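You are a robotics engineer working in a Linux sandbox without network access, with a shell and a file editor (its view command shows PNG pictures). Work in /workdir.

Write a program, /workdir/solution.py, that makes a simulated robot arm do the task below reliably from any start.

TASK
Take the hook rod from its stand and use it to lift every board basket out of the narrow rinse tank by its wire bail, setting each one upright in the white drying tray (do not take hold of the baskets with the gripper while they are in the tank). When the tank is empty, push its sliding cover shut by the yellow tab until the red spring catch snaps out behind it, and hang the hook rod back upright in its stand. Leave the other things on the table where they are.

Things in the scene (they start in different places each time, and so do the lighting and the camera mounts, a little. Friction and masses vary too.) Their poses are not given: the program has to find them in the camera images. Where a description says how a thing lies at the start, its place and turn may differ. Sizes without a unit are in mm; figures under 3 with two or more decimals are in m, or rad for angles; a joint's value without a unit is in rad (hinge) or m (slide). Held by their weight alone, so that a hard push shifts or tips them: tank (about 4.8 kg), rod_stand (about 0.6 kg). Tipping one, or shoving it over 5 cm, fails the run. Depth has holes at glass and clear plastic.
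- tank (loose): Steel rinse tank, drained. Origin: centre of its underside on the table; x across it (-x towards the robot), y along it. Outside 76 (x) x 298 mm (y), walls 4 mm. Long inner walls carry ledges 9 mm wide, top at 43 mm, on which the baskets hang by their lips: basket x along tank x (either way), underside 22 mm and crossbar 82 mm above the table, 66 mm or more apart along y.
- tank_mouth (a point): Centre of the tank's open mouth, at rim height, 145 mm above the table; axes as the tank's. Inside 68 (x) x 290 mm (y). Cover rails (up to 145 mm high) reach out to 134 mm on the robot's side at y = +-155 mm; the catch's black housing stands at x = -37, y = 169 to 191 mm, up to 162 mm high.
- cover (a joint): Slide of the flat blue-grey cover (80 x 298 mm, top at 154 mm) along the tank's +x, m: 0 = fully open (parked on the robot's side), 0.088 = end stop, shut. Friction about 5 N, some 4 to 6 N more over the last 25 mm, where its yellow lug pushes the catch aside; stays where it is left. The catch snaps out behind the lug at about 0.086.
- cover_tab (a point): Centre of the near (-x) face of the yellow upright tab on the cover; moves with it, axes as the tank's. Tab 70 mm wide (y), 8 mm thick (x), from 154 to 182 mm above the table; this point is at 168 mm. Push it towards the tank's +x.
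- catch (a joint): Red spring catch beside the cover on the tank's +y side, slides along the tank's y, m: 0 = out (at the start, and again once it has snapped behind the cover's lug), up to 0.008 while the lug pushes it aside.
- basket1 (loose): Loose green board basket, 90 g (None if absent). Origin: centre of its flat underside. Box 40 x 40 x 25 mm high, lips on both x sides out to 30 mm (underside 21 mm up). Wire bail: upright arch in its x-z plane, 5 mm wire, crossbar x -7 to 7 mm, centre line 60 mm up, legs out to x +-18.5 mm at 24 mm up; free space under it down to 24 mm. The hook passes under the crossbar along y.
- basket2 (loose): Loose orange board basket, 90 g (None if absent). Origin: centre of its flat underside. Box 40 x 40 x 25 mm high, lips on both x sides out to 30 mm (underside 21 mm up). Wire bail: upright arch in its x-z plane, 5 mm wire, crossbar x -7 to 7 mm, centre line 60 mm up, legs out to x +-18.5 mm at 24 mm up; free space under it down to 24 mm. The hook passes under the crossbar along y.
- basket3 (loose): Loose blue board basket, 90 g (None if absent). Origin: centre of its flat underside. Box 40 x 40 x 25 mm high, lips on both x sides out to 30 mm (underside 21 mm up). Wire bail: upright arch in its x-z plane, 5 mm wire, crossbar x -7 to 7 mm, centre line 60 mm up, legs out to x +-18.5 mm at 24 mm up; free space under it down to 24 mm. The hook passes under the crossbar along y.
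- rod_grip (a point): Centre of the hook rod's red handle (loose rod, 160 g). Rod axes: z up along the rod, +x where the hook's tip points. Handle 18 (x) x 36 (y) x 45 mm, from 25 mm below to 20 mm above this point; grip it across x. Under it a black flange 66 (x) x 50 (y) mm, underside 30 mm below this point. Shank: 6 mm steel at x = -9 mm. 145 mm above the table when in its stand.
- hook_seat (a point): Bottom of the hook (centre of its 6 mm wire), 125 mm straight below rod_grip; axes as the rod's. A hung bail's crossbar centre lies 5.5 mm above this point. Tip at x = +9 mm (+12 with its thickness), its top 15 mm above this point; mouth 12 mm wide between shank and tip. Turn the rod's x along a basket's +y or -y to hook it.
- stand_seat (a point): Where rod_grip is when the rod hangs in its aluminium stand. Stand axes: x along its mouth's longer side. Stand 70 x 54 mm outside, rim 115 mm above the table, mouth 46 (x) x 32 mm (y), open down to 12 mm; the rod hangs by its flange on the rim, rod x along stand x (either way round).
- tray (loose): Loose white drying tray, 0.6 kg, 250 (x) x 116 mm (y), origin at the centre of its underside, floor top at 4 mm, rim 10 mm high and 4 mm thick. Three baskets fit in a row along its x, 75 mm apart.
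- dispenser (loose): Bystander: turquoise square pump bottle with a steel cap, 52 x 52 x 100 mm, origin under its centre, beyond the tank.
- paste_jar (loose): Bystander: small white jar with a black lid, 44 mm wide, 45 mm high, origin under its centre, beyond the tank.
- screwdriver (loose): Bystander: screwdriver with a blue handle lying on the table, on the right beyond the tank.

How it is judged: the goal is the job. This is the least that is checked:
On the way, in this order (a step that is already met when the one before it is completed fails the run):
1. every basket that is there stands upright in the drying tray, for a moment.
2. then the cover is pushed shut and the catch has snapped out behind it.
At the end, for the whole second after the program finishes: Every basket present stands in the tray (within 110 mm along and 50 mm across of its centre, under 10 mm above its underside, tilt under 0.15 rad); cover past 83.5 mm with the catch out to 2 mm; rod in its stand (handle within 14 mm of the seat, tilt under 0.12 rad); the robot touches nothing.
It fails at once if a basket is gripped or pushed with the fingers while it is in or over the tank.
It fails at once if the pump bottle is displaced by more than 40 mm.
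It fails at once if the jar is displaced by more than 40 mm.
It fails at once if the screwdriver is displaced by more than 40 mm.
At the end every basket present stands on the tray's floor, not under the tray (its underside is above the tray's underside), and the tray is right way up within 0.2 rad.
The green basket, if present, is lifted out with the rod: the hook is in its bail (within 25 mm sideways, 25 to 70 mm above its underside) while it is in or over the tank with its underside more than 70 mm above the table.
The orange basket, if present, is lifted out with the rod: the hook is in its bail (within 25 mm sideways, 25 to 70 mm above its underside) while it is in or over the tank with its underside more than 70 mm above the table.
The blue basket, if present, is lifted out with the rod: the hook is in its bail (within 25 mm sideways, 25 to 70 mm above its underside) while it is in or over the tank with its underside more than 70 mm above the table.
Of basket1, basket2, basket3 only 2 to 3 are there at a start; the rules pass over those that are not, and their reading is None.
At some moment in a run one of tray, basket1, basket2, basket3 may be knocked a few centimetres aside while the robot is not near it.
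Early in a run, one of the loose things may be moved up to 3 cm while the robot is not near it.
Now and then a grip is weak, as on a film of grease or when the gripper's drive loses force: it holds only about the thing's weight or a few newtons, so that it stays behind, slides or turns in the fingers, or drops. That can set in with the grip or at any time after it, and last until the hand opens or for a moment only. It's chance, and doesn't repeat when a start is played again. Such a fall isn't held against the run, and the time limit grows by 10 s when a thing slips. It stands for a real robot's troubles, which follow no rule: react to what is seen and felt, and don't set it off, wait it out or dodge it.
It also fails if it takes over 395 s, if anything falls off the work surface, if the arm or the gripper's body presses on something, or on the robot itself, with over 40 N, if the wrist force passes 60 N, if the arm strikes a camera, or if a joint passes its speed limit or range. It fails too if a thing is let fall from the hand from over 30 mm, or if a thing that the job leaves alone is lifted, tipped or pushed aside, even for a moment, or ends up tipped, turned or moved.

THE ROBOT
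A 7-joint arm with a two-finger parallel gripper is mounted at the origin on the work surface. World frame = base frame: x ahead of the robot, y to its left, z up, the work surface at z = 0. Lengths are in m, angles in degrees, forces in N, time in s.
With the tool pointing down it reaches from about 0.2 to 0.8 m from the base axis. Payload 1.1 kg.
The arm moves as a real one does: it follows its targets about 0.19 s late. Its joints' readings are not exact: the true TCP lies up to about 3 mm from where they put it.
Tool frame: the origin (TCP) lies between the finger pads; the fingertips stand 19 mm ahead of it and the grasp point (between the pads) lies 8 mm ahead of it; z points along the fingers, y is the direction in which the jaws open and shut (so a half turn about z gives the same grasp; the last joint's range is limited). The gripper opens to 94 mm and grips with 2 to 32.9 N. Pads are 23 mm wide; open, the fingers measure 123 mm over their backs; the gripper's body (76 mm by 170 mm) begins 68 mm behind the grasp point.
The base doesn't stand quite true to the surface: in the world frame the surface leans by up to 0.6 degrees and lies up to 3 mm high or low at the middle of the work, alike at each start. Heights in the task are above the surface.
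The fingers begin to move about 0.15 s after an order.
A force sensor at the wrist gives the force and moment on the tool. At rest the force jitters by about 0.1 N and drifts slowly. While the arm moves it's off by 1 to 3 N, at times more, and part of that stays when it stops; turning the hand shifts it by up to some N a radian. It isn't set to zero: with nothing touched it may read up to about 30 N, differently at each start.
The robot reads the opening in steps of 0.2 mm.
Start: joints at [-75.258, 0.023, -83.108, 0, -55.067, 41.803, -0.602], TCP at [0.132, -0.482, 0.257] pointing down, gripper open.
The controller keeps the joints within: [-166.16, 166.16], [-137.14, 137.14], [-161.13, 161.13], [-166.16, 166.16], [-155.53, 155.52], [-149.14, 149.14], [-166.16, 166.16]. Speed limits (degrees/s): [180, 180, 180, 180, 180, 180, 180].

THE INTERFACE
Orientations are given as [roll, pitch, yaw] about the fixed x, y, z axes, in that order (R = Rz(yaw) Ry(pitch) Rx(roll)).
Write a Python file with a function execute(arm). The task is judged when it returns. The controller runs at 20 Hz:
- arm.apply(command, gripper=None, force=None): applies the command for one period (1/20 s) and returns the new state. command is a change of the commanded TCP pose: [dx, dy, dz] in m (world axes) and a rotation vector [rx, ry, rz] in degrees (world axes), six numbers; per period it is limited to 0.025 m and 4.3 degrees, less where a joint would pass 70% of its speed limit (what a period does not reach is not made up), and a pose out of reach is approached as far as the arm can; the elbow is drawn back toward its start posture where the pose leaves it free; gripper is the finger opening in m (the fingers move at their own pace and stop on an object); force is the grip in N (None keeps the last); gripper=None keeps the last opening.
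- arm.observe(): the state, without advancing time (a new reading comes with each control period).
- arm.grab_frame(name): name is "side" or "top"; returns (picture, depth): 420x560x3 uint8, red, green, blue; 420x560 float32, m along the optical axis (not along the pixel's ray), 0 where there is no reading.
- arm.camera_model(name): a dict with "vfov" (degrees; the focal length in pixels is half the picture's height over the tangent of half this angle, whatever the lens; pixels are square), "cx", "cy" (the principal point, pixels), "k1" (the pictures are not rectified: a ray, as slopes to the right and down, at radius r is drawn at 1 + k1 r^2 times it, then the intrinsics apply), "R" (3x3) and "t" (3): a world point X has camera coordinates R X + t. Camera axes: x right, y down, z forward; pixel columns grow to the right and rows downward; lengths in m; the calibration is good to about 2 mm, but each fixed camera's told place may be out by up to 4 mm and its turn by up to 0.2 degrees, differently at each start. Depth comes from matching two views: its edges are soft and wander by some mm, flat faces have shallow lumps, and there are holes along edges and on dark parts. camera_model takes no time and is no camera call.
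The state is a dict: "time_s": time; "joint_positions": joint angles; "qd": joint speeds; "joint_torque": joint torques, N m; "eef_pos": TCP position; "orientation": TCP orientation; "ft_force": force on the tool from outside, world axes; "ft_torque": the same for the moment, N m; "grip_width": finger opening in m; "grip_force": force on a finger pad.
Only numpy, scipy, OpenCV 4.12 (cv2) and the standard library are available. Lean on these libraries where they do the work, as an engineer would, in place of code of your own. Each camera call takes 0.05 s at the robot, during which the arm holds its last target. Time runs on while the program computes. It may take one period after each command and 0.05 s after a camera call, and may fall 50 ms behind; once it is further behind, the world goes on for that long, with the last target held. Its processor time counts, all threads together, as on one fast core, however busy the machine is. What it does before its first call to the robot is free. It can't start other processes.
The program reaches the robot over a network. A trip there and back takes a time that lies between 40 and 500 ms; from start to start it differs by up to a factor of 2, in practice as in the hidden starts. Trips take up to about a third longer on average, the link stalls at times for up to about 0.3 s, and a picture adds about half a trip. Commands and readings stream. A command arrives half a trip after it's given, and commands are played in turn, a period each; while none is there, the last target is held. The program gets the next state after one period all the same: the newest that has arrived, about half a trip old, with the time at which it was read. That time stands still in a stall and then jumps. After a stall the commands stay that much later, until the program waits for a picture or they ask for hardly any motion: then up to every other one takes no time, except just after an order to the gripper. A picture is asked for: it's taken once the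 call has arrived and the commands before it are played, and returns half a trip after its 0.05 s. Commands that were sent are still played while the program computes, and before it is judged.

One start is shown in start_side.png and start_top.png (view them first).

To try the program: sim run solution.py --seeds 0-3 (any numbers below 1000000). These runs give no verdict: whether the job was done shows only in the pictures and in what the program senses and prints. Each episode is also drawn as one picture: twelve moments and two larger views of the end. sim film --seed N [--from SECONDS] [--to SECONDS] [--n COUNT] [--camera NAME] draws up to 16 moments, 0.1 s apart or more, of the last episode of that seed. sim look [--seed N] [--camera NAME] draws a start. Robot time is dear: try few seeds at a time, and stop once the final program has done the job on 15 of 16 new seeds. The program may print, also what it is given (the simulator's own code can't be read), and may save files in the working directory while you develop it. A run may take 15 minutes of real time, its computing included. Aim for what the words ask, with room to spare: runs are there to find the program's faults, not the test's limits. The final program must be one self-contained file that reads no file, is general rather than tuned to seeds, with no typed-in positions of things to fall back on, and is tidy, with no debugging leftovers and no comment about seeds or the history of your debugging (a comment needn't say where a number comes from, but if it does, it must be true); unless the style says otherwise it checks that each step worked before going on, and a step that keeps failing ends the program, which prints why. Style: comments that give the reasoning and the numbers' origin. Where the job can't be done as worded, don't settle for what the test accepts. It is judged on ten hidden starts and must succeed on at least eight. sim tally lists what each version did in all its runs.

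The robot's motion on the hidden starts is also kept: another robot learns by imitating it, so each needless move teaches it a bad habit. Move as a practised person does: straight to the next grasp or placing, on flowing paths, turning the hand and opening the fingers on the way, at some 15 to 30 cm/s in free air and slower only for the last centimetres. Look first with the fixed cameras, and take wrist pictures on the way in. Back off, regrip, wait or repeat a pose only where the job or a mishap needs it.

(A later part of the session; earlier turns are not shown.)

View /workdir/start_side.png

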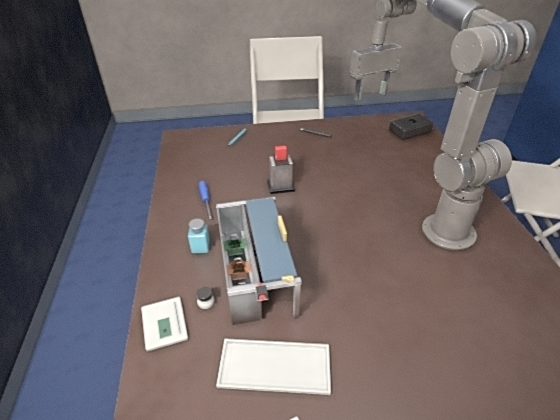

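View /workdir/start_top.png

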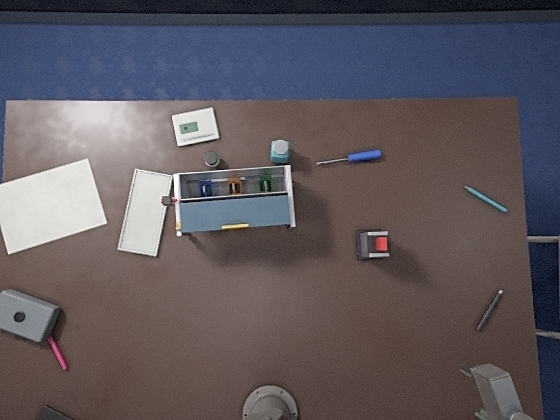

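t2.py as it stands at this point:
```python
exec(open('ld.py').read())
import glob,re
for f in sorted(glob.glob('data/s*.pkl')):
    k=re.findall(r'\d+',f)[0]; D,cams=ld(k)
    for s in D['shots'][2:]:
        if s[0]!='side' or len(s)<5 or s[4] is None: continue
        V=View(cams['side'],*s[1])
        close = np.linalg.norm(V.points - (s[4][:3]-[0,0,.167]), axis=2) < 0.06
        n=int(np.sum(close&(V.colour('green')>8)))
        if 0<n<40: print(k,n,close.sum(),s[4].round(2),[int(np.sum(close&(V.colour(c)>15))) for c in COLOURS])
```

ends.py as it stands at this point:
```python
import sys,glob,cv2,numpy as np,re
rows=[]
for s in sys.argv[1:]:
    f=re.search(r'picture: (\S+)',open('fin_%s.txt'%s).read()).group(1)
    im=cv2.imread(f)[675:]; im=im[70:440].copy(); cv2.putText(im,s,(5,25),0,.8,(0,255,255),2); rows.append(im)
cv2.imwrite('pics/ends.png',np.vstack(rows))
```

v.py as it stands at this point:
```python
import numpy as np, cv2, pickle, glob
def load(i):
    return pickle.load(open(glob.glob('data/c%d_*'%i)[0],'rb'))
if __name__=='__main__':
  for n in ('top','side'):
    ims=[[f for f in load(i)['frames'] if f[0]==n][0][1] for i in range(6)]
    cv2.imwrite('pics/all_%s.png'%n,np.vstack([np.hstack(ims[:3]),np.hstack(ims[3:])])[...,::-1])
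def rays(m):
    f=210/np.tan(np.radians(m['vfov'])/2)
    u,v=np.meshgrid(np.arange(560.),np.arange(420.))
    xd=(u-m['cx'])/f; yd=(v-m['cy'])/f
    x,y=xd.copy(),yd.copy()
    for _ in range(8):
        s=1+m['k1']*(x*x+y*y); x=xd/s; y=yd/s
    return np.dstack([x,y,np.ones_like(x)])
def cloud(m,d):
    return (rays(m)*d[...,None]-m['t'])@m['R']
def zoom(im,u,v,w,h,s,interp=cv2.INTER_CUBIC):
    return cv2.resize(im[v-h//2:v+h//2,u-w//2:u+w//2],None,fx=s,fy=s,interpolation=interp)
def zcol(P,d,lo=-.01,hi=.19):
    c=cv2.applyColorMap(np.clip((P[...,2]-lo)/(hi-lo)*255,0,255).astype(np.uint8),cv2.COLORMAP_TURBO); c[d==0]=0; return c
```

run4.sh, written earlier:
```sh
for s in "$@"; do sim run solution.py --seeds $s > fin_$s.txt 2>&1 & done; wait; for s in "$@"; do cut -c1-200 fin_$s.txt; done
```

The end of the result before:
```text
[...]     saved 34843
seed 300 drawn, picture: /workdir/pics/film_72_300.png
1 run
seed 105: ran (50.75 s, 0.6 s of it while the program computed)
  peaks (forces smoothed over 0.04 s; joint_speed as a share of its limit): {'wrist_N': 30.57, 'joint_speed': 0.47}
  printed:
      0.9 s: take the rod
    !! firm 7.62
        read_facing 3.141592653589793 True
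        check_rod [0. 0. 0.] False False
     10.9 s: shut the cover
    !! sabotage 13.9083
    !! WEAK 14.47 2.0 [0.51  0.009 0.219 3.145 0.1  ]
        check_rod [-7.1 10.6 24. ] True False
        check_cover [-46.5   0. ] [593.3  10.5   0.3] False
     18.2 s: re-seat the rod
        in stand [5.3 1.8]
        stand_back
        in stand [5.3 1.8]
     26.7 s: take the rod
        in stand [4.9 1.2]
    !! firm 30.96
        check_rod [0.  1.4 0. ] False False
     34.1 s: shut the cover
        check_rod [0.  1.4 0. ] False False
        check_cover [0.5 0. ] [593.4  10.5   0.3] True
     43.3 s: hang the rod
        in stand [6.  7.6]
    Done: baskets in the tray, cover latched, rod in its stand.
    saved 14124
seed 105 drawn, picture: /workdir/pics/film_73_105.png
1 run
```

```bash
cd /workdir; cat > t2.py <<'E'
exec(open('ld.py').read())
D,cams=ld(34843); sh=D['shots']
s=[s for s in sh if s[0]=='side' and 52<s[2]<53][0]; pose=s[4]
R=hand_rotation(pose).as_matrix(); ax=R@np.diag([1,-1,-1])@rot_z(np.pi/2)
fits=rod_in_hand(View(cams['side'],*s[1]),View(cams['side'],*sh[1][1]),pose[:3]+.002*R[:,2],ax,R[:,1],range(-24,25,3))
print([(f[np.argmax(f[:,0])]*[1,1e3,1e3,57.3]).round(2) for f in (fits,fits[(fits[:,1]<.006)&(fits[:,3]==0)])])
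class Stub:
    i=0
    def camera_model(s,n): return D['models'][n]
    def grab_frame(s,n): return [x for x in sh[s.i:s.i+2] if x[0]==n][0][1]
    def observe(s): return sh[s.i+1][3]
    def apply(s,*a): return s.observe()
a=Stub(); J=Job(a); a.i=len(sh)-4
J.grasp=hand_at(find_hanging_rod([J.top,J.side]),.147,np.pi); J.twist=np.pi; J.hand.holding=True; J.hand.target=pose.copy(); J.pushed=True
J.suspect,J.tilt,J.slide=True,.2,.015
J.with_rod(); print(J.hand.target.round(3),J.suspect,J.loose,J.tilt,J.slide)
E
python3 t2.py; awk 'length>120' solution.py; sh run4.sh 400 401 402 403; python3 ends.py 400 401 402 403
```

View /workdir/pics/ends.png

```text
[array([ 0.26, 10.45, -8.55,  6.  ]), array([ 0.21,  5.97, -1.05,  0.  ])]
  1.2 s: check the rod for a slip
[0.506 0.142 0.332 3.063 0.   ] False False 0.0 0.0
seed 400: ran (69.07 s, 1.19 s of it while the program computed)
  peaks (forces smoothed over 0.04 s; joint_speed as a share of its limit): {'wrist_N': 31.41, 'joint_speed': 0.47}
  printed:
      1.2 s: take the rod
      9.6 s: hook the orange basket
     18.3 s: set the orange basket down
     23.4 s: hook the green basket
     31.7 s: set the green basket down
     36.9 s: hook the blue basket
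     45.9 s: set the blue basket down
     51.9 s: shut the cover
     61.2 s: hang the rod
    Done: baskets in the tray, cover latched, rod in its stand.
seed 400 drawn, picture: /workdir/pics/film_76_400.png
1 run
seed 401: ran (48.62 s, 1.1 s of it while the program computed)
  peaks (forces smoothed over 0.04 s; joint_speed as a share of its limit): {'wrist_N': 33.52, 'joint_speed': 0.38}
  printed:
      0.8 s: take the rod
      8.7 s: hook the green basket
     16.0 s: set the green basket down
     20.3 s: hook the blue basket
     27.0 s: set the blue basket down
     32.3 s: shut the cover
     41.3 s: hang the rod
    Done: baskets in the tray, cover latched, rod in its stand.
seed 401 drawn, picture: /workdir/pics/film_75_401.png
1 run
seed 402: ran (63.48 s, 1.21 s of it while the program computed)
  peaks (forces smoothed over 0.04 s; joint_speed as a share of its limit): {'wrist_N': 30.98, 'joint_speed': 0.47}
  printed:
      0.8 s: take the rod
     11.9 s: hook the blue basket
     19.3 s: set the blue basket down
     23.6 s: hook the green basket
     30.4 s: set the green basket down
     34.7 s: hook the orange basket
     41.9 s: set the orange basket down
     47.1 s: shut the cover
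     56.2 s: hang the rod
    Done: baskets in the tray, cover latched, rod in its stand.
seed 402 drawn, picture: /workdir/pics/film_74_402.png
1 run
seed 403: ran (73.68 s, 1.47 s of it while the program computed)
  peaks (forces smoothed over 0.04 s; joint_speed as a share of its limit): {'wrist_N': 33.25, 'joint_speed': 0.45}
  printed:
      1.3 s: take the rod
      9.4 s: hook the orange basket
     18.3 s: set the orange basket down
     23.4 s: hook the green basket
     31.3 s: set the green basket down
     36.6 s: hook the blue basket
     45.2 s: set the blue basket down
     51.5 s: shut the cover
     61.0 s: hang the rod
    Done: baskets in the tray, cover latched, rod in its stand.
seed 403 drawn, picture: /workdir/pics/film_77_403.png
1 run
```

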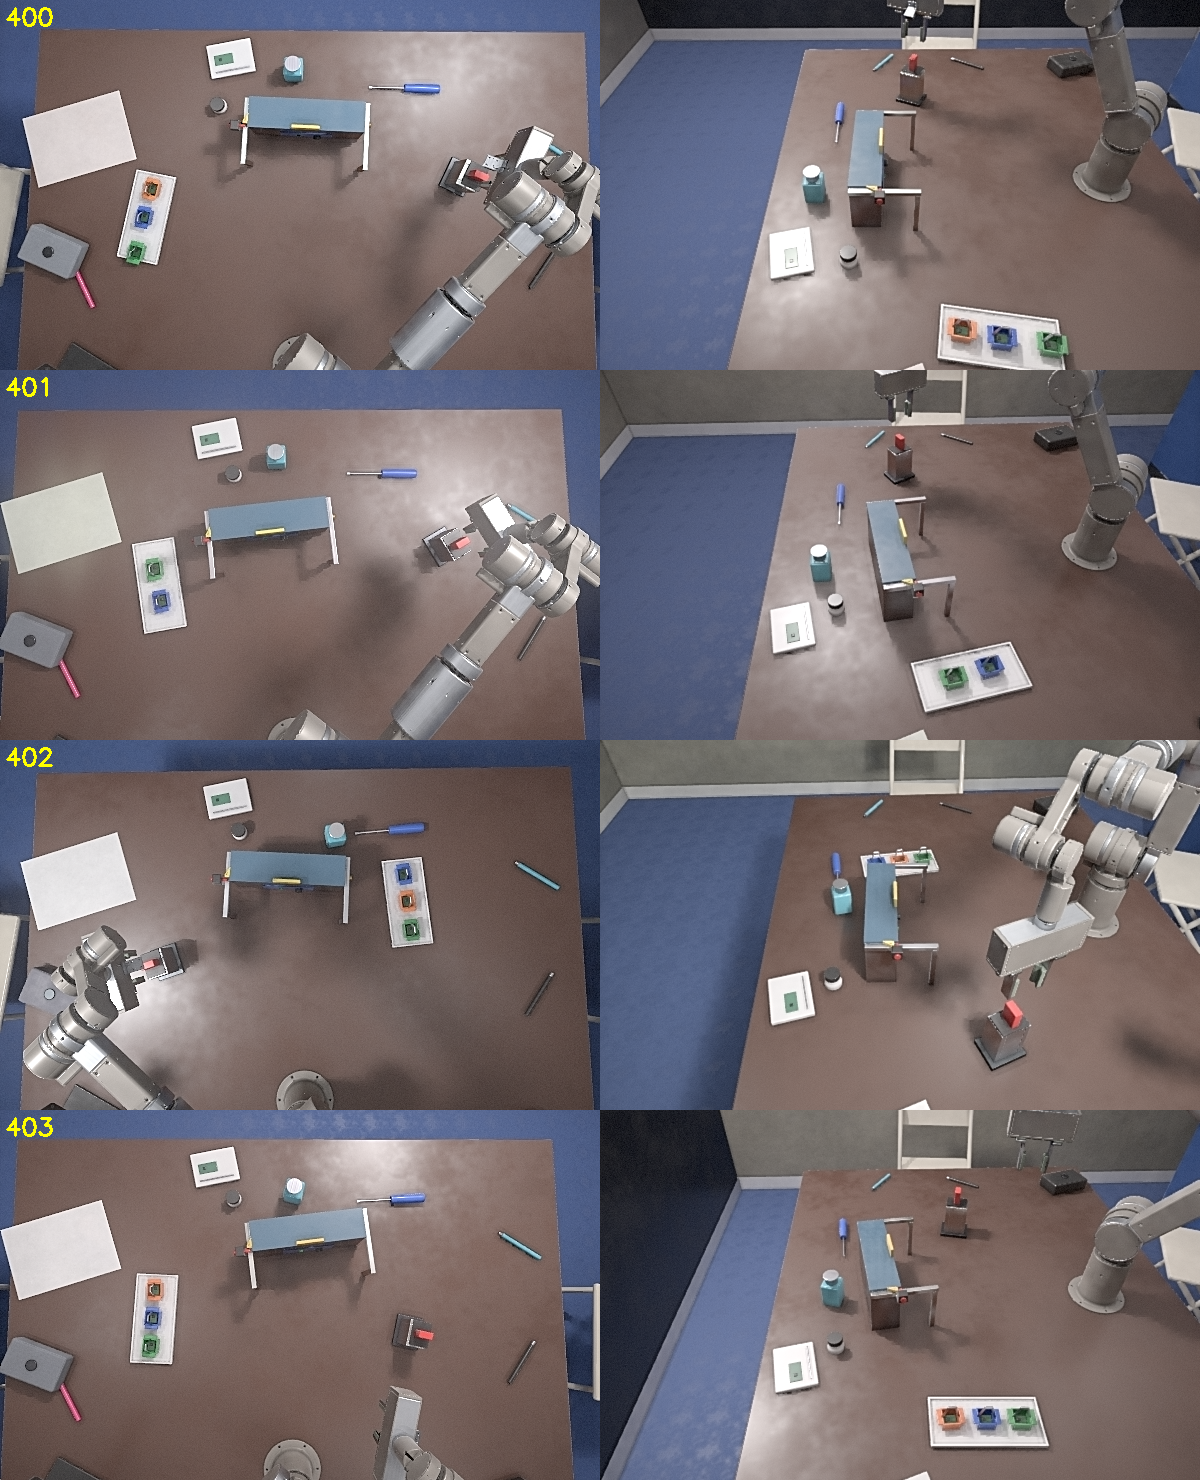

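```bash
cd /workdir; python3 - <<'E'
import cv2,numpy as np
a=cv2.imread('pics/film_76_400.png')[675:]
z=lambda im,x,y:cv2.resize(im[y-36:y+36,x-45:x+45],None,fx=7,fy=7,interpolation=cv2.INTER_CUBIC)
cv2.imwrite('pics/a.png',np.hstack([z(a,140,305),z(a,1035,410)]))
E
sh run4.sh 404 405 406 407; python3 ends.py 404 405 406 407
```

View /workdir/pics/a.png

View /workdir/pics/ends.png

```text
seed 404: ran (68.84 s, 1.11 s of it while the program computed)
  peaks (forces smoothed over 0.04 s; joint_speed as a share of its limit): {'wrist_N': 32.49, 'joint_speed': 0.47}
  printed:
      1.0 s: take the rod
      8.8 s: hook the green basket
     17.8 s: set the green basket down
     23.0 s: hook the blue basket
     31.0 s: set the blue basket down
     36.3 s: hook the orange basket
     45.1 s: set the orange basket down
     51.5 s: shut the cover
     61.0 s: hang the rod
    Done: baskets in the tray, cover latched, rod in its stand.
seed 404 drawn, picture: /workdir/pics/film_80_404.png
1 run
seed 405: ran (76.18 s, 1.79 s of it while the program computed)
  peaks (forces smoothed over 0.04 s; joint_speed as a share of its limit): {'wrist_N': 33.28, 'joint_speed': 0.45}
  printed:
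      0.8 s: take the rod
      8.5 s: hook the orange basket
     16.1 s: set the orange basket down
     20.5 s: hook the green basket
     27.4 s: set the green basket down
     32.0 s: hook the blue basket
     39.5 s: set the blue basket down
     44.8 s: shut the cover
     53.8 s: hook the orange basket
     60.8 s: set the orange basket down
     67.6 s: hang the rod
    Done: baskets in the tray, cover latched, rod in its stand.
seed 405 drawn, picture: /workdir/pics/film_78_405.png
1 run
seed 406: ran (55.92 s, 0.96 s of it while the program computed)
  peaks (forces smoothed over 0.04 s; joint_speed as a share of its limit): {'wrist_N': 32.38, 'joint_speed': 0.39}
  printed:
      0.9 s: take the rod
      8.6 s: hook the blue basket
     16.5 s: set the blue basket down
     21.2 s: hook the green basket
     29.0 s: set the green basket down
     34.9 s: shut the cover
     44.1 s: hang the rod
    Done: baskets in the tray, cover latched, rod in its stand.
seed 406 drawn, picture: /workdir/pics/film_79_406.png
1 run
seed 407: ran (73.46 s, 1.52 s of it while the program computed)
  peaks (forces smoothed over 0.04 s; joint_speed as a share of its limit): {'wrist_N': 30.74, 'joint_speed': 0.46}
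  printed:
      0.9 s: take the rod
      5.4 s: take the rod
     10.9 s: hook the green basket
     18.3 s: set the green basket down
     22.7 s: hook the orange basket
     29.8 s: set the orange basket down
     34.1 s: hook the blue basket
     41.8 s: set the blue basket down
     46.2 s: hook the orange basket
     51.5 s: set the orange basket down
     56.8 s: shut the cover
     66.0 s: hang the rod
    Done: baskets in the tray, cover latched, rod in its stand.
seed 407 drawn, picture: /workdir/pics/film_81_407.png
1 run
```

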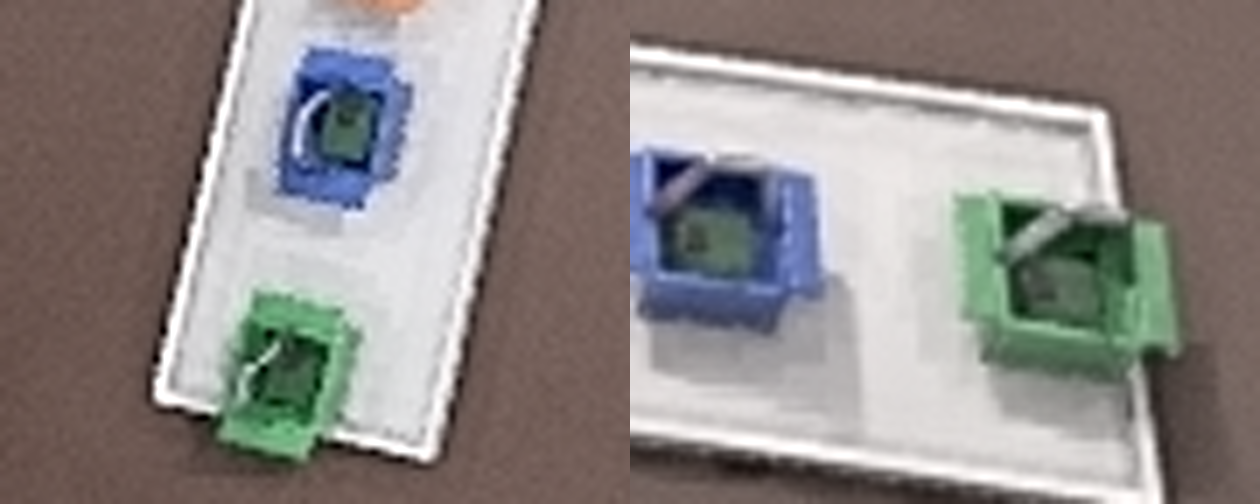

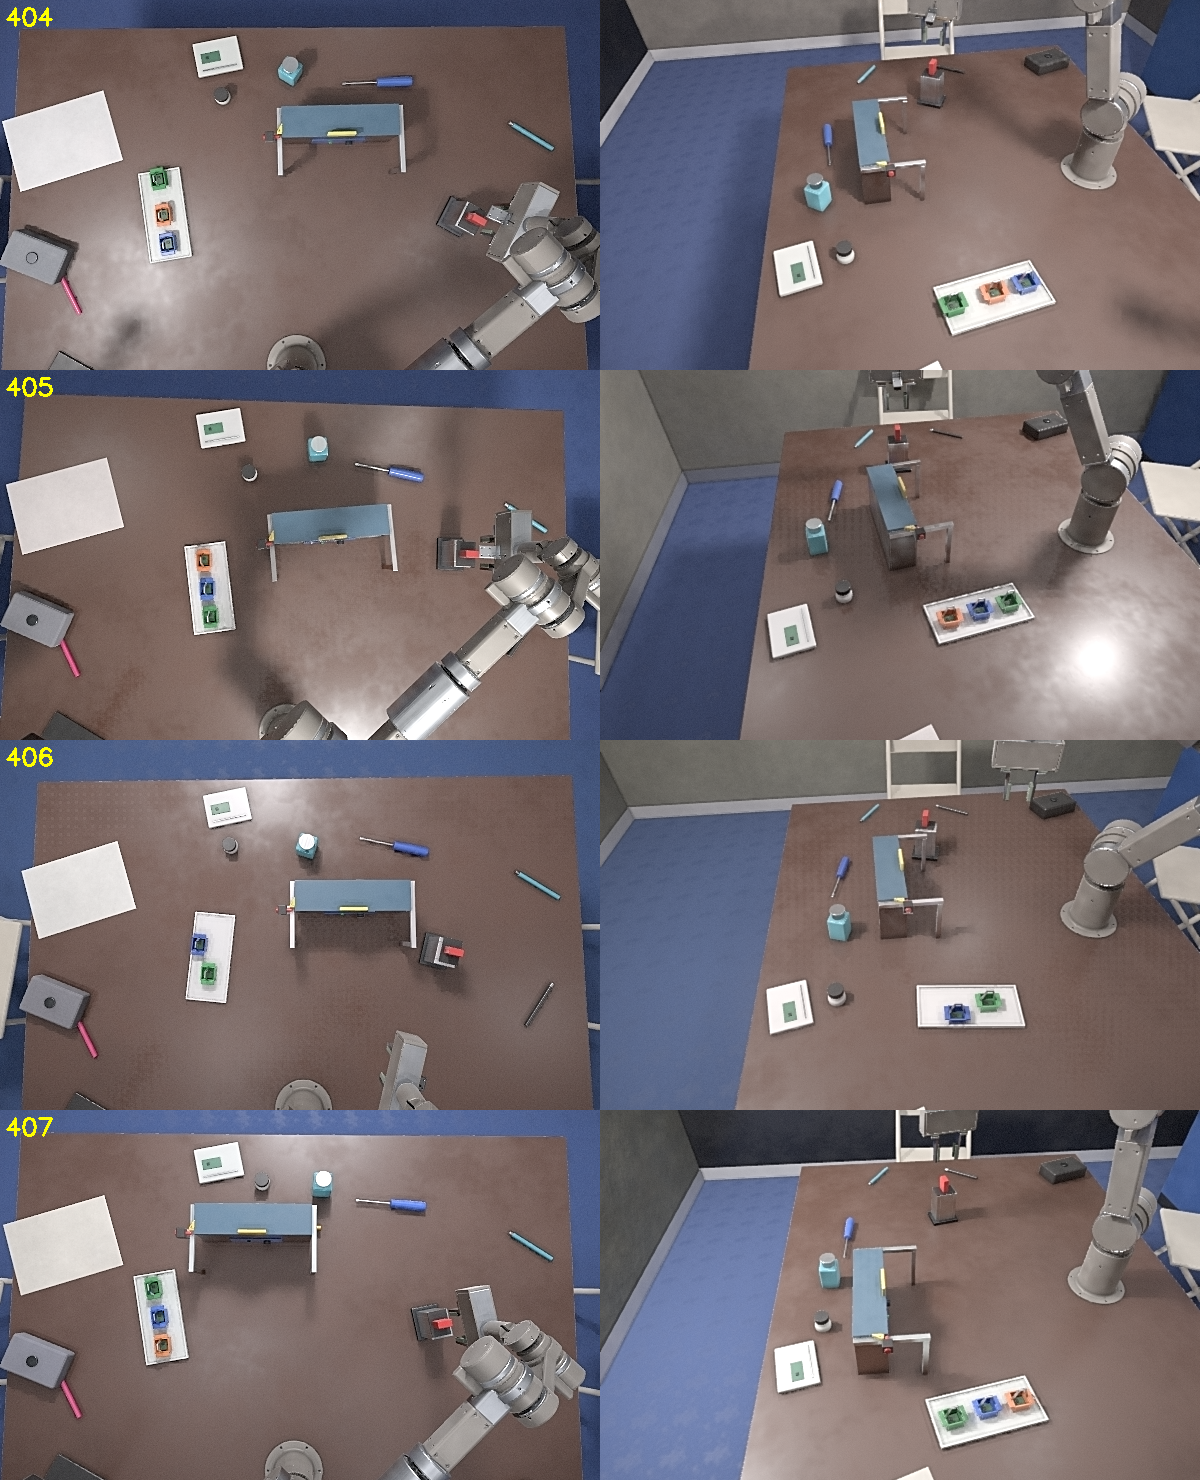

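```bash
cd /workdir; sh run4.sh 408 409 410 411; python3 ends.py 408 409 410 411
```

View /workdir/pics/ends.png

```text
seed 408: ran (52.17 s, 1.06 s of it while the program computed)
  peaks (forces smoothed over 0.04 s; joint_speed as a share of its limit): {'wrist_N': 30.6, 'joint_speed': 0.4}
  printed:
      0.9 s: take the rod
     10.4 s: hook the blue basket
     18.2 s: set the blue basket down
     22.6 s: hook the green basket
     30.0 s: set the green basket down
     35.6 s: shut the cover
     44.9 s: hang the rod
    Done: baskets in the tray, cover latched, rod in its stand.
seed 408 drawn, picture: /workdir/pics/film_84_408.png
1 run
seed 409: ran (66.29 s, 1.19 s of it while the program computed)
  peaks (forces smoothed over 0.04 s; joint_speed as a share of its limit): {'wrist_N': 33.72, 'joint_speed': 0.46}
  printed:
      1.2 s: take the rod
     11.0 s: hook the blue basket
     18.4 s: set the blue basket down
     23.2 s: hook the green basket
     30.3 s: set the green basket down
     34.9 s: hook the orange basket
     42.6 s: set the orange basket down
     48.4 s: shut the cover
     58.1 s: hang the rod
    Done: baskets in the tray, cover latched, rod in its stand.
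seed 409 drawn, picture: /workdir/pics/film_82_409.png
1 run
seed 410: ran (161.93 s, 1.83 s of it while the program computed)
  peaks (forces smoothed over 0.04 s; joint_speed as a share of its limit): {'wrist_N': 8.8, 'joint_speed': 0.44}
  printed:
      1.4 s: take the rod
     10.0 s: hook the green basket
     18.6 s: hook the orange basket
     27.0 s: hook the orange basket
     35.6 s: re-seat the rod
     47.4 s: take the rod
     53.0 s: take the rod
     59.4 s: hook the green basket
     67.9 s: re-seat the rod
     79.7 s: take the rod
     88.1 s: hook the green basket
     96.5 s: hook the green basket
    105.3 s: re-seat the rod
    117.1 s: take the rod
    125.6 s: hook the green basket
    134.0 s: hook the orange basket
    142.2 s: set the orange basket down
    147.5 s: hook the orange basket
    155.0 s: set the orange basket down
    Stopped: could not hook the green basket in 5 tries.
seed 410 drawn, picture: /workdir/pics/film_83_410.png
1 run
seed 411: ran (54.06 s, 0.78 s of it while the program computed)
  peaks (forces smoothed over 0.04 s; joint_speed as a share of its limit): {'wrist_N': 32.28, 'joint_speed': 0.44}
  printed:
      0.8 s: take the rod
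     10.7 s: hook the green basket
     19.0 s: set the green basket down
     23.7 s: hook the orange basket
     31.4 s: set the orange basket down
     37.8 s: shut the cover
     46.9 s: hang the rod
    Done: baskets in the tray, cover latched, rod in its stand.
seed 411 drawn, picture: /workdir/pics/film_85_411.png
1 run
```

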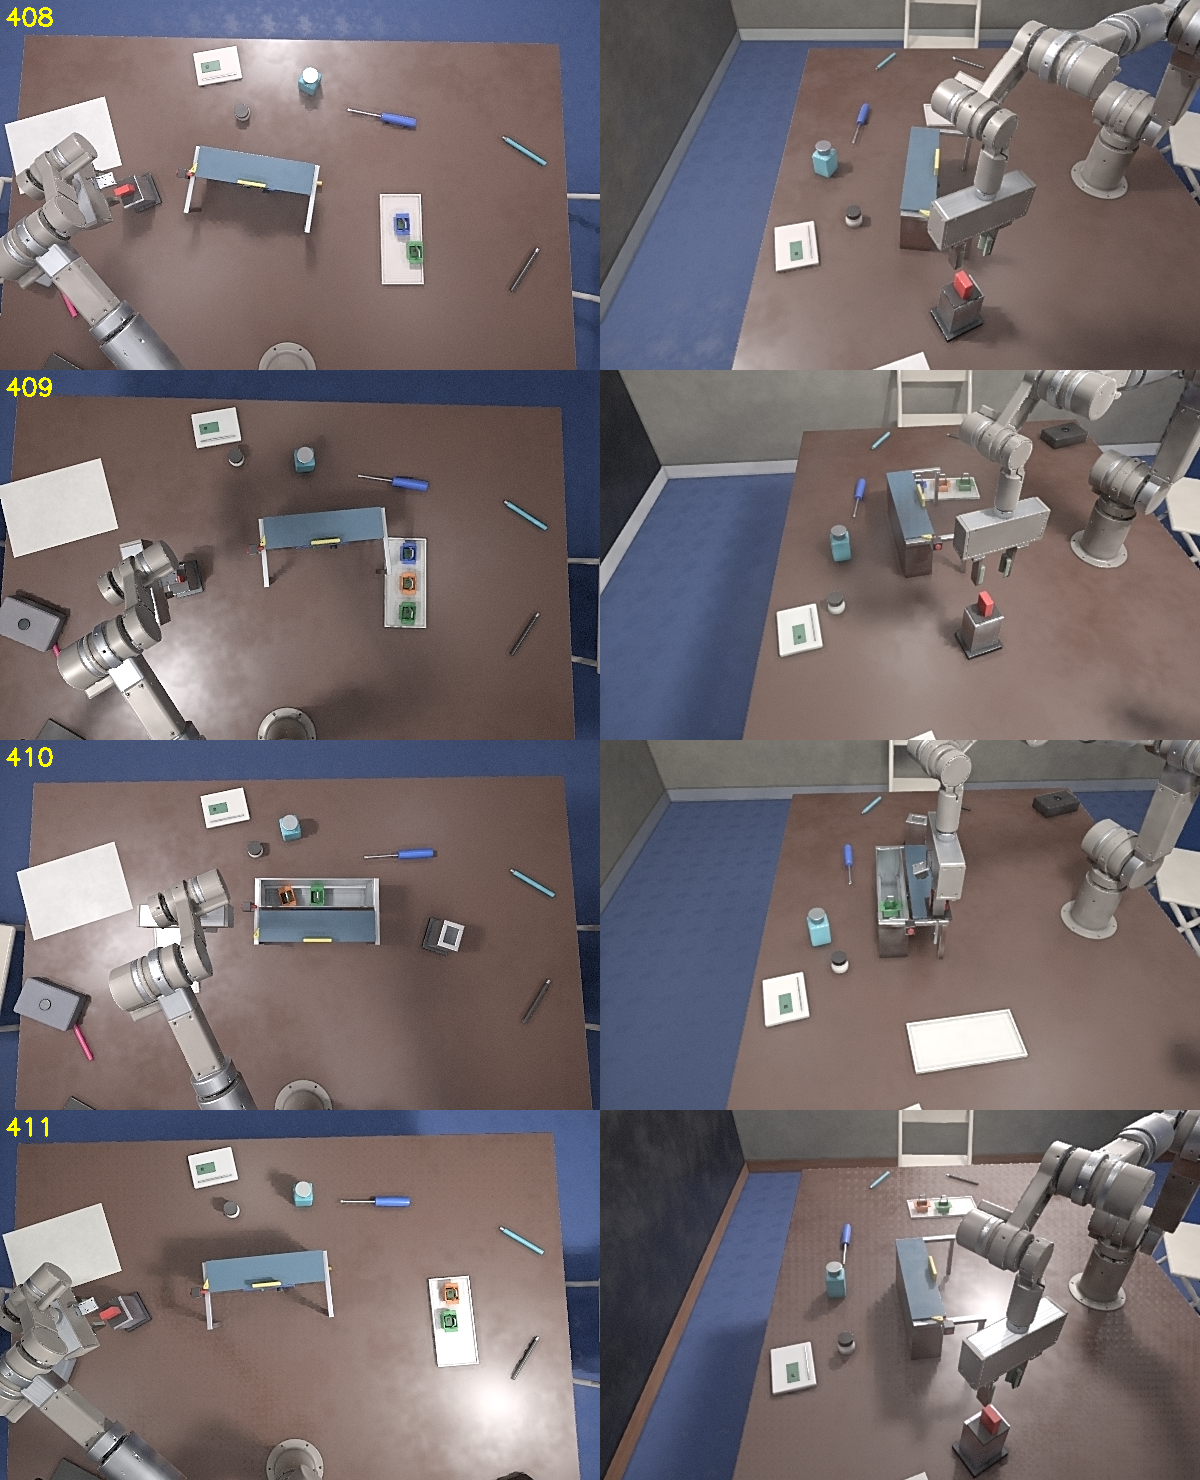

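```bash
cd /workdir; cp solution.py v23.py; cat p1.py p2.py dev.py > exp.py; cat >> exp.py <<'E'
def _stop(s,name):
    s.hand.move([(s.profile_pose(place(s.tank,[-0.085,0.08,0]),s.hand.target[3]),FAST)]); s.look(top=False); s.read_facing()
    raise Failed('dev stop')
Job.lift_basket=_stop
E
sim run exp.py --seeds 410 | cut -c1-150 | tee out_410.txt; k=$(grep saved out_410.txt | awk '{print $2}'); cat > t2.py <<E
exec(open('ld.py').read())
from v import zoom
D,cams=ld($k); sh=[s for s in D['shots'] if s[0]=='side']; E=View(cams['side'],*sh[0][1]); row=[]
for s in sh[2:]:
    pose=s[4]; R=hand_rotation(pose).as_matrix(); V=View(cams['side'],*s[1])
    c=cams['side'].project(pose[:3]-[0,0,.075]).astype(int); z=zoom(V.picture,c[0],c[1],50,70,8); row+=[zoom(E.picture,c[0],c[1],50,70,8),z]
    for tw in (0,np.pi):
        ax=R@np.diag([1,-1,-1])@rot_z(tw-np.pi/2)
        f=rod_in_hand(V,E,pose[:3]+.002*R[:,2],ax,R[:,1],[0]); print(pose.round(2),tw,(f[np.argmax(f[:,0])]*[1,1e3,1e3,1]).round(3))
cv2.imwrite('pics/a.png',np.hstack(row)[...,::-1])
E
python3 t2.py
```

View /workdir/pics/a.png

```text
seed 410: ran (14.13 s, 0.25 s of it while the program computed)
  peaks (forces smoothed over 0.04 s; joint_speed as a share of its limit): {'wrist_N': 2.42, 'joint_speed': 0.44}
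  printed:
      1.4 s: take the rod
    !! firm 6.28
        read_facing 3.141592653589793 True
        check_rod [0. 0. 0.] False False
        survey [566.6 -40.2  -0.9] [444.5 404.2   4.3] {'green': ('tank', [562.5, -43.8, -0.9]), 'orange': ('tank', [569.4, 33.9, -0.9])}
        read_facing 3.141592653589793 True
    Stopped: dev stop.
    saved 16674
seed 410 drawn, picture: /workdir/pics/film_86_410.png
1 run
[ 0.41 -0.26  0.33  1.88  0.  ] 0 [ 0.274  0.001 -1.49   0.   ]
[ 0.41 -0.26  0.33  1.88  0.  ] 3.141592653589793 [ 0.41   0.001 -1.49   0.   ]
[0.48 0.04 0.33 1.88 0.  ] 0 [ 0.126 -7.325  0.636  0.   ]
[0.48 0.04 0.33 1.88 0.  ] 3.141592653589793 [ 0.226 -7.325  1.845  0.   ]
```

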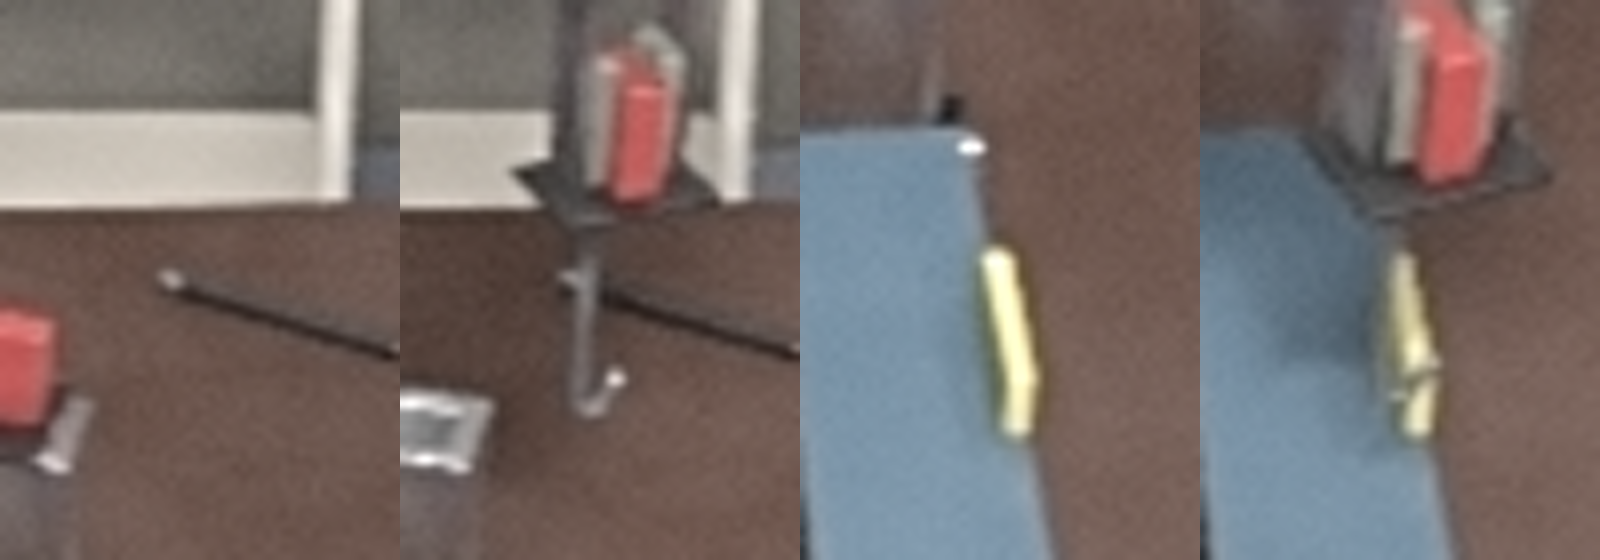

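```bash
cd /workdir; cat p1.py p2.py dev.py > exp.py; cat >> exp.py <<'E'
_lb=Job.lift_basket
def _stop(s,name):
    print([p.round(4) for p in s.threading(name)])
    _lb(s,name)
    raise Failed('dev stop')
Job.lift_basket=_stop
E
sim run exp.py --seeds 410 | cut -c1-250 | tee out_410.txt; cat > t2.py <<E
exec(open('ld.py').read())
D,cams=ld(16674)
for tg,p,s in [l for l in D['log'] if 11.5<l[2]['time_s']<16][::3]:
    print(round(s['time_s'],1),(tg[:3]*1e3).round(1),(p[:3]*1e3).round(1),p[3:].round(3),np.round(s['ft_force'],1))
E
python3 t2.py; sim film --seed 410 --from 13 --to 15.5 --n 6 --camera side
```

```text
seed 410: ran (20.28 s, 0.35 s of it while the program computed)
  peaks (forces smoothed over 0.04 s; joint_speed as a share of its limit): {'wrist_N': 2.89, 'joint_speed': 0.44}
  printed:
      1.4 s: take the rod
    !! firm 6.31
        read_facing 3.141592653589793 True
        check_rod [0. 0. 0.] False False
        survey [566.6 -40.2  -0.9] [444.5 404.2   4.3] {'green': ('tank', [562.5, -44.3, -0.9]), 'orange': ('tank', [564.1, 53.8, -0.9])}
    [array([ 0.5629, -0.0193,  0.254 ,  3.1256,  0.    ]), array([ 0.5629, -0.0193,  0.184 ,  3.1256, -0.    ]), array([ 0.5629, -0.0193,  0.184 ,  3.1256, -0.    ]), array([ 0.5624, -0.0483,  0.184 ,  3.1256, -0.    ])]
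     10.0 s: hook the green basket
        check_rod [0.  4.5 0. ] False False
        survey [566.6 -40.2  -0.9] [444.4 404.7   4.5] {'green': ('tank', [562.5, -44.1, -0.9]), 'orange': ('tank', [572.1, 53.9, -0.9])}
    Stopped: dev stop.
    saved 16674
seed 410 drawn, picture: /workdir/pics/film_87_410.png
1 run
11.6 [562.9 -19.3 275. ] [ 478.4 -147.7  333.7] [2.457 0.   ] [ 3.6  9.7 10. ]
11.8 [562.9 -19.3 248. ] [ 503.9 -107.8  333.2] [ 2.667 -0.   ] [ 3.9  9.2 10.3]
11.9 [562.9 -19.3 227. ] [517.1 -86.2 331.4] [2.78  0.001] [4.1 7.9 9.7]
12.1 [562.9 -19.3 212.4] [534.6 -60.5 325.8] [ 2.92  -0.001] [ 4.2  7.5 10.5]
12.1 [562.9 -19.3 200.3] [544.2 -44.3 318.4] [3.003 0.002] [ 4.8  8.4 10.9]
12.3 [562.9 -20.  189.5] [555.7 -28.9 306.3] [ 3.08  -0.005] [4.1 8.3 9.9]
12.5 [562.8 -24.4 184.5] [561.6 -21.2 268.3] [ 3.121 -0.004] [4.8 8.9 8.9]
12.6 [562.7 -31.5 184. ] [561.8 -20.7 250. ] [ 3.124 -0.003] [5.  9.3 8.5]
12.8 [562.6 -39.  184. ] [562.4 -20.5 227.9] [ 3.125 -0.003] [4.8 9.  8.9]
12.9 [562.5 -45.4 185.1] [562.8 -20.1 212.4] [ 3.125 -0.002] [4.9 8.7 9.9]
13.0 [562.4 -48.1 190. ] [563.  -20.1 205.2] [ 3.125 -0.002] [ 4.9  8.8 10.5]
13.3 [562.4 -48.3 197.3] [562.8 -20.  188.3] [ 3.131 -0.001] [3.9 9.  9.7]
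13.4 [562.4 -48.3 204.8] [562.9 -21.4 186. ] [ 3.134 -0.001] [ 3.6  9.3 10.7]
13.5 [562.4 -48.3 212.6] [563.2 -29.7 185.5] [ 3.131 -0.003] [ 4.2  9.2 10.8]
13.7 [562.4 -48.3 226.6] [562.6 -38.8 184.8] [ 3.128 -0.002] [ 4.1  9.3 11.3]
13.8 [562.4 -48.3 252.2] [562.2 -43.9 184.6] [ 3.126 -0.002] [ 4.5  8.4 10.7]
14.0 [562.4 -48.3 282.1] [561.2 -47.5 186.2] [3.125 0.002] [3.9 8.5 9.8]
14.1 [562.4 -48.3 312.1] [562.4 -48.6 197.2] [3.125 0.003] [4.  8.3 9.7]
14.3 [562.3 -47.8 341.5] [562.3 -48.5 206.3] [3.126 0.003] [ 4.6  8.4 10.2]
14.5 [560.9 -39.  362.7] [562.3 -48.5 219.3] [3.126 0.001] [4.3 8.7 9.6]
14.6 [557.1 -15.  368.4] [562.3 -48.5 237.6] [3.126 0.   ] [4.5 8.9 9.6]
14.7 [552.4  14.5 368.5] [562.7 -48.6 255.6] [ 3.126 -0.001] [4.3 8.2 9.5]
14.9 [547.6  44.1 368.5] [563.  -48.6 284.9] [ 3.126 -0.002] [3.6 8.2 8.9]
15.0 [542.9  73.7 368.5] [562.8 -48.6 311. ] [ 3.126 -0.005] [4.5 7.7 8.7]
15.2 [538.1 103.3 368.5] [561.  -46.9 361.3] [ 3.12  -0.015] [ 4.5  7.9 10.6]
15.4 [533.4 133.  368.5] [558.8 -30.  368.3] [ 3.122 -0.008] [ 3.   9.4 10. ]
15.4 [528.6 162.6 368.5] [557.4  -9.5 368.2] [ 3.129 -0.002] [ 3.5  8.4 10.7]
15.6 [523.9 192.2 368.4] [555.1  10.2 370.1] [ 3.134 -0.003] [ 4.1  8.5 10.3]
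15.8 [519.2 221.7 366.6] [547.6  54.5 370.7] [ 3.144 -0.001] [4.1 7.4 9.8]
16.0 [514.5 251.  362.5] [542.9  84.2 370.8] [ 3.15  -0.001] [ 3.9  8.2 10.4]
picture: /workdir/pics/part_9_410.png
```

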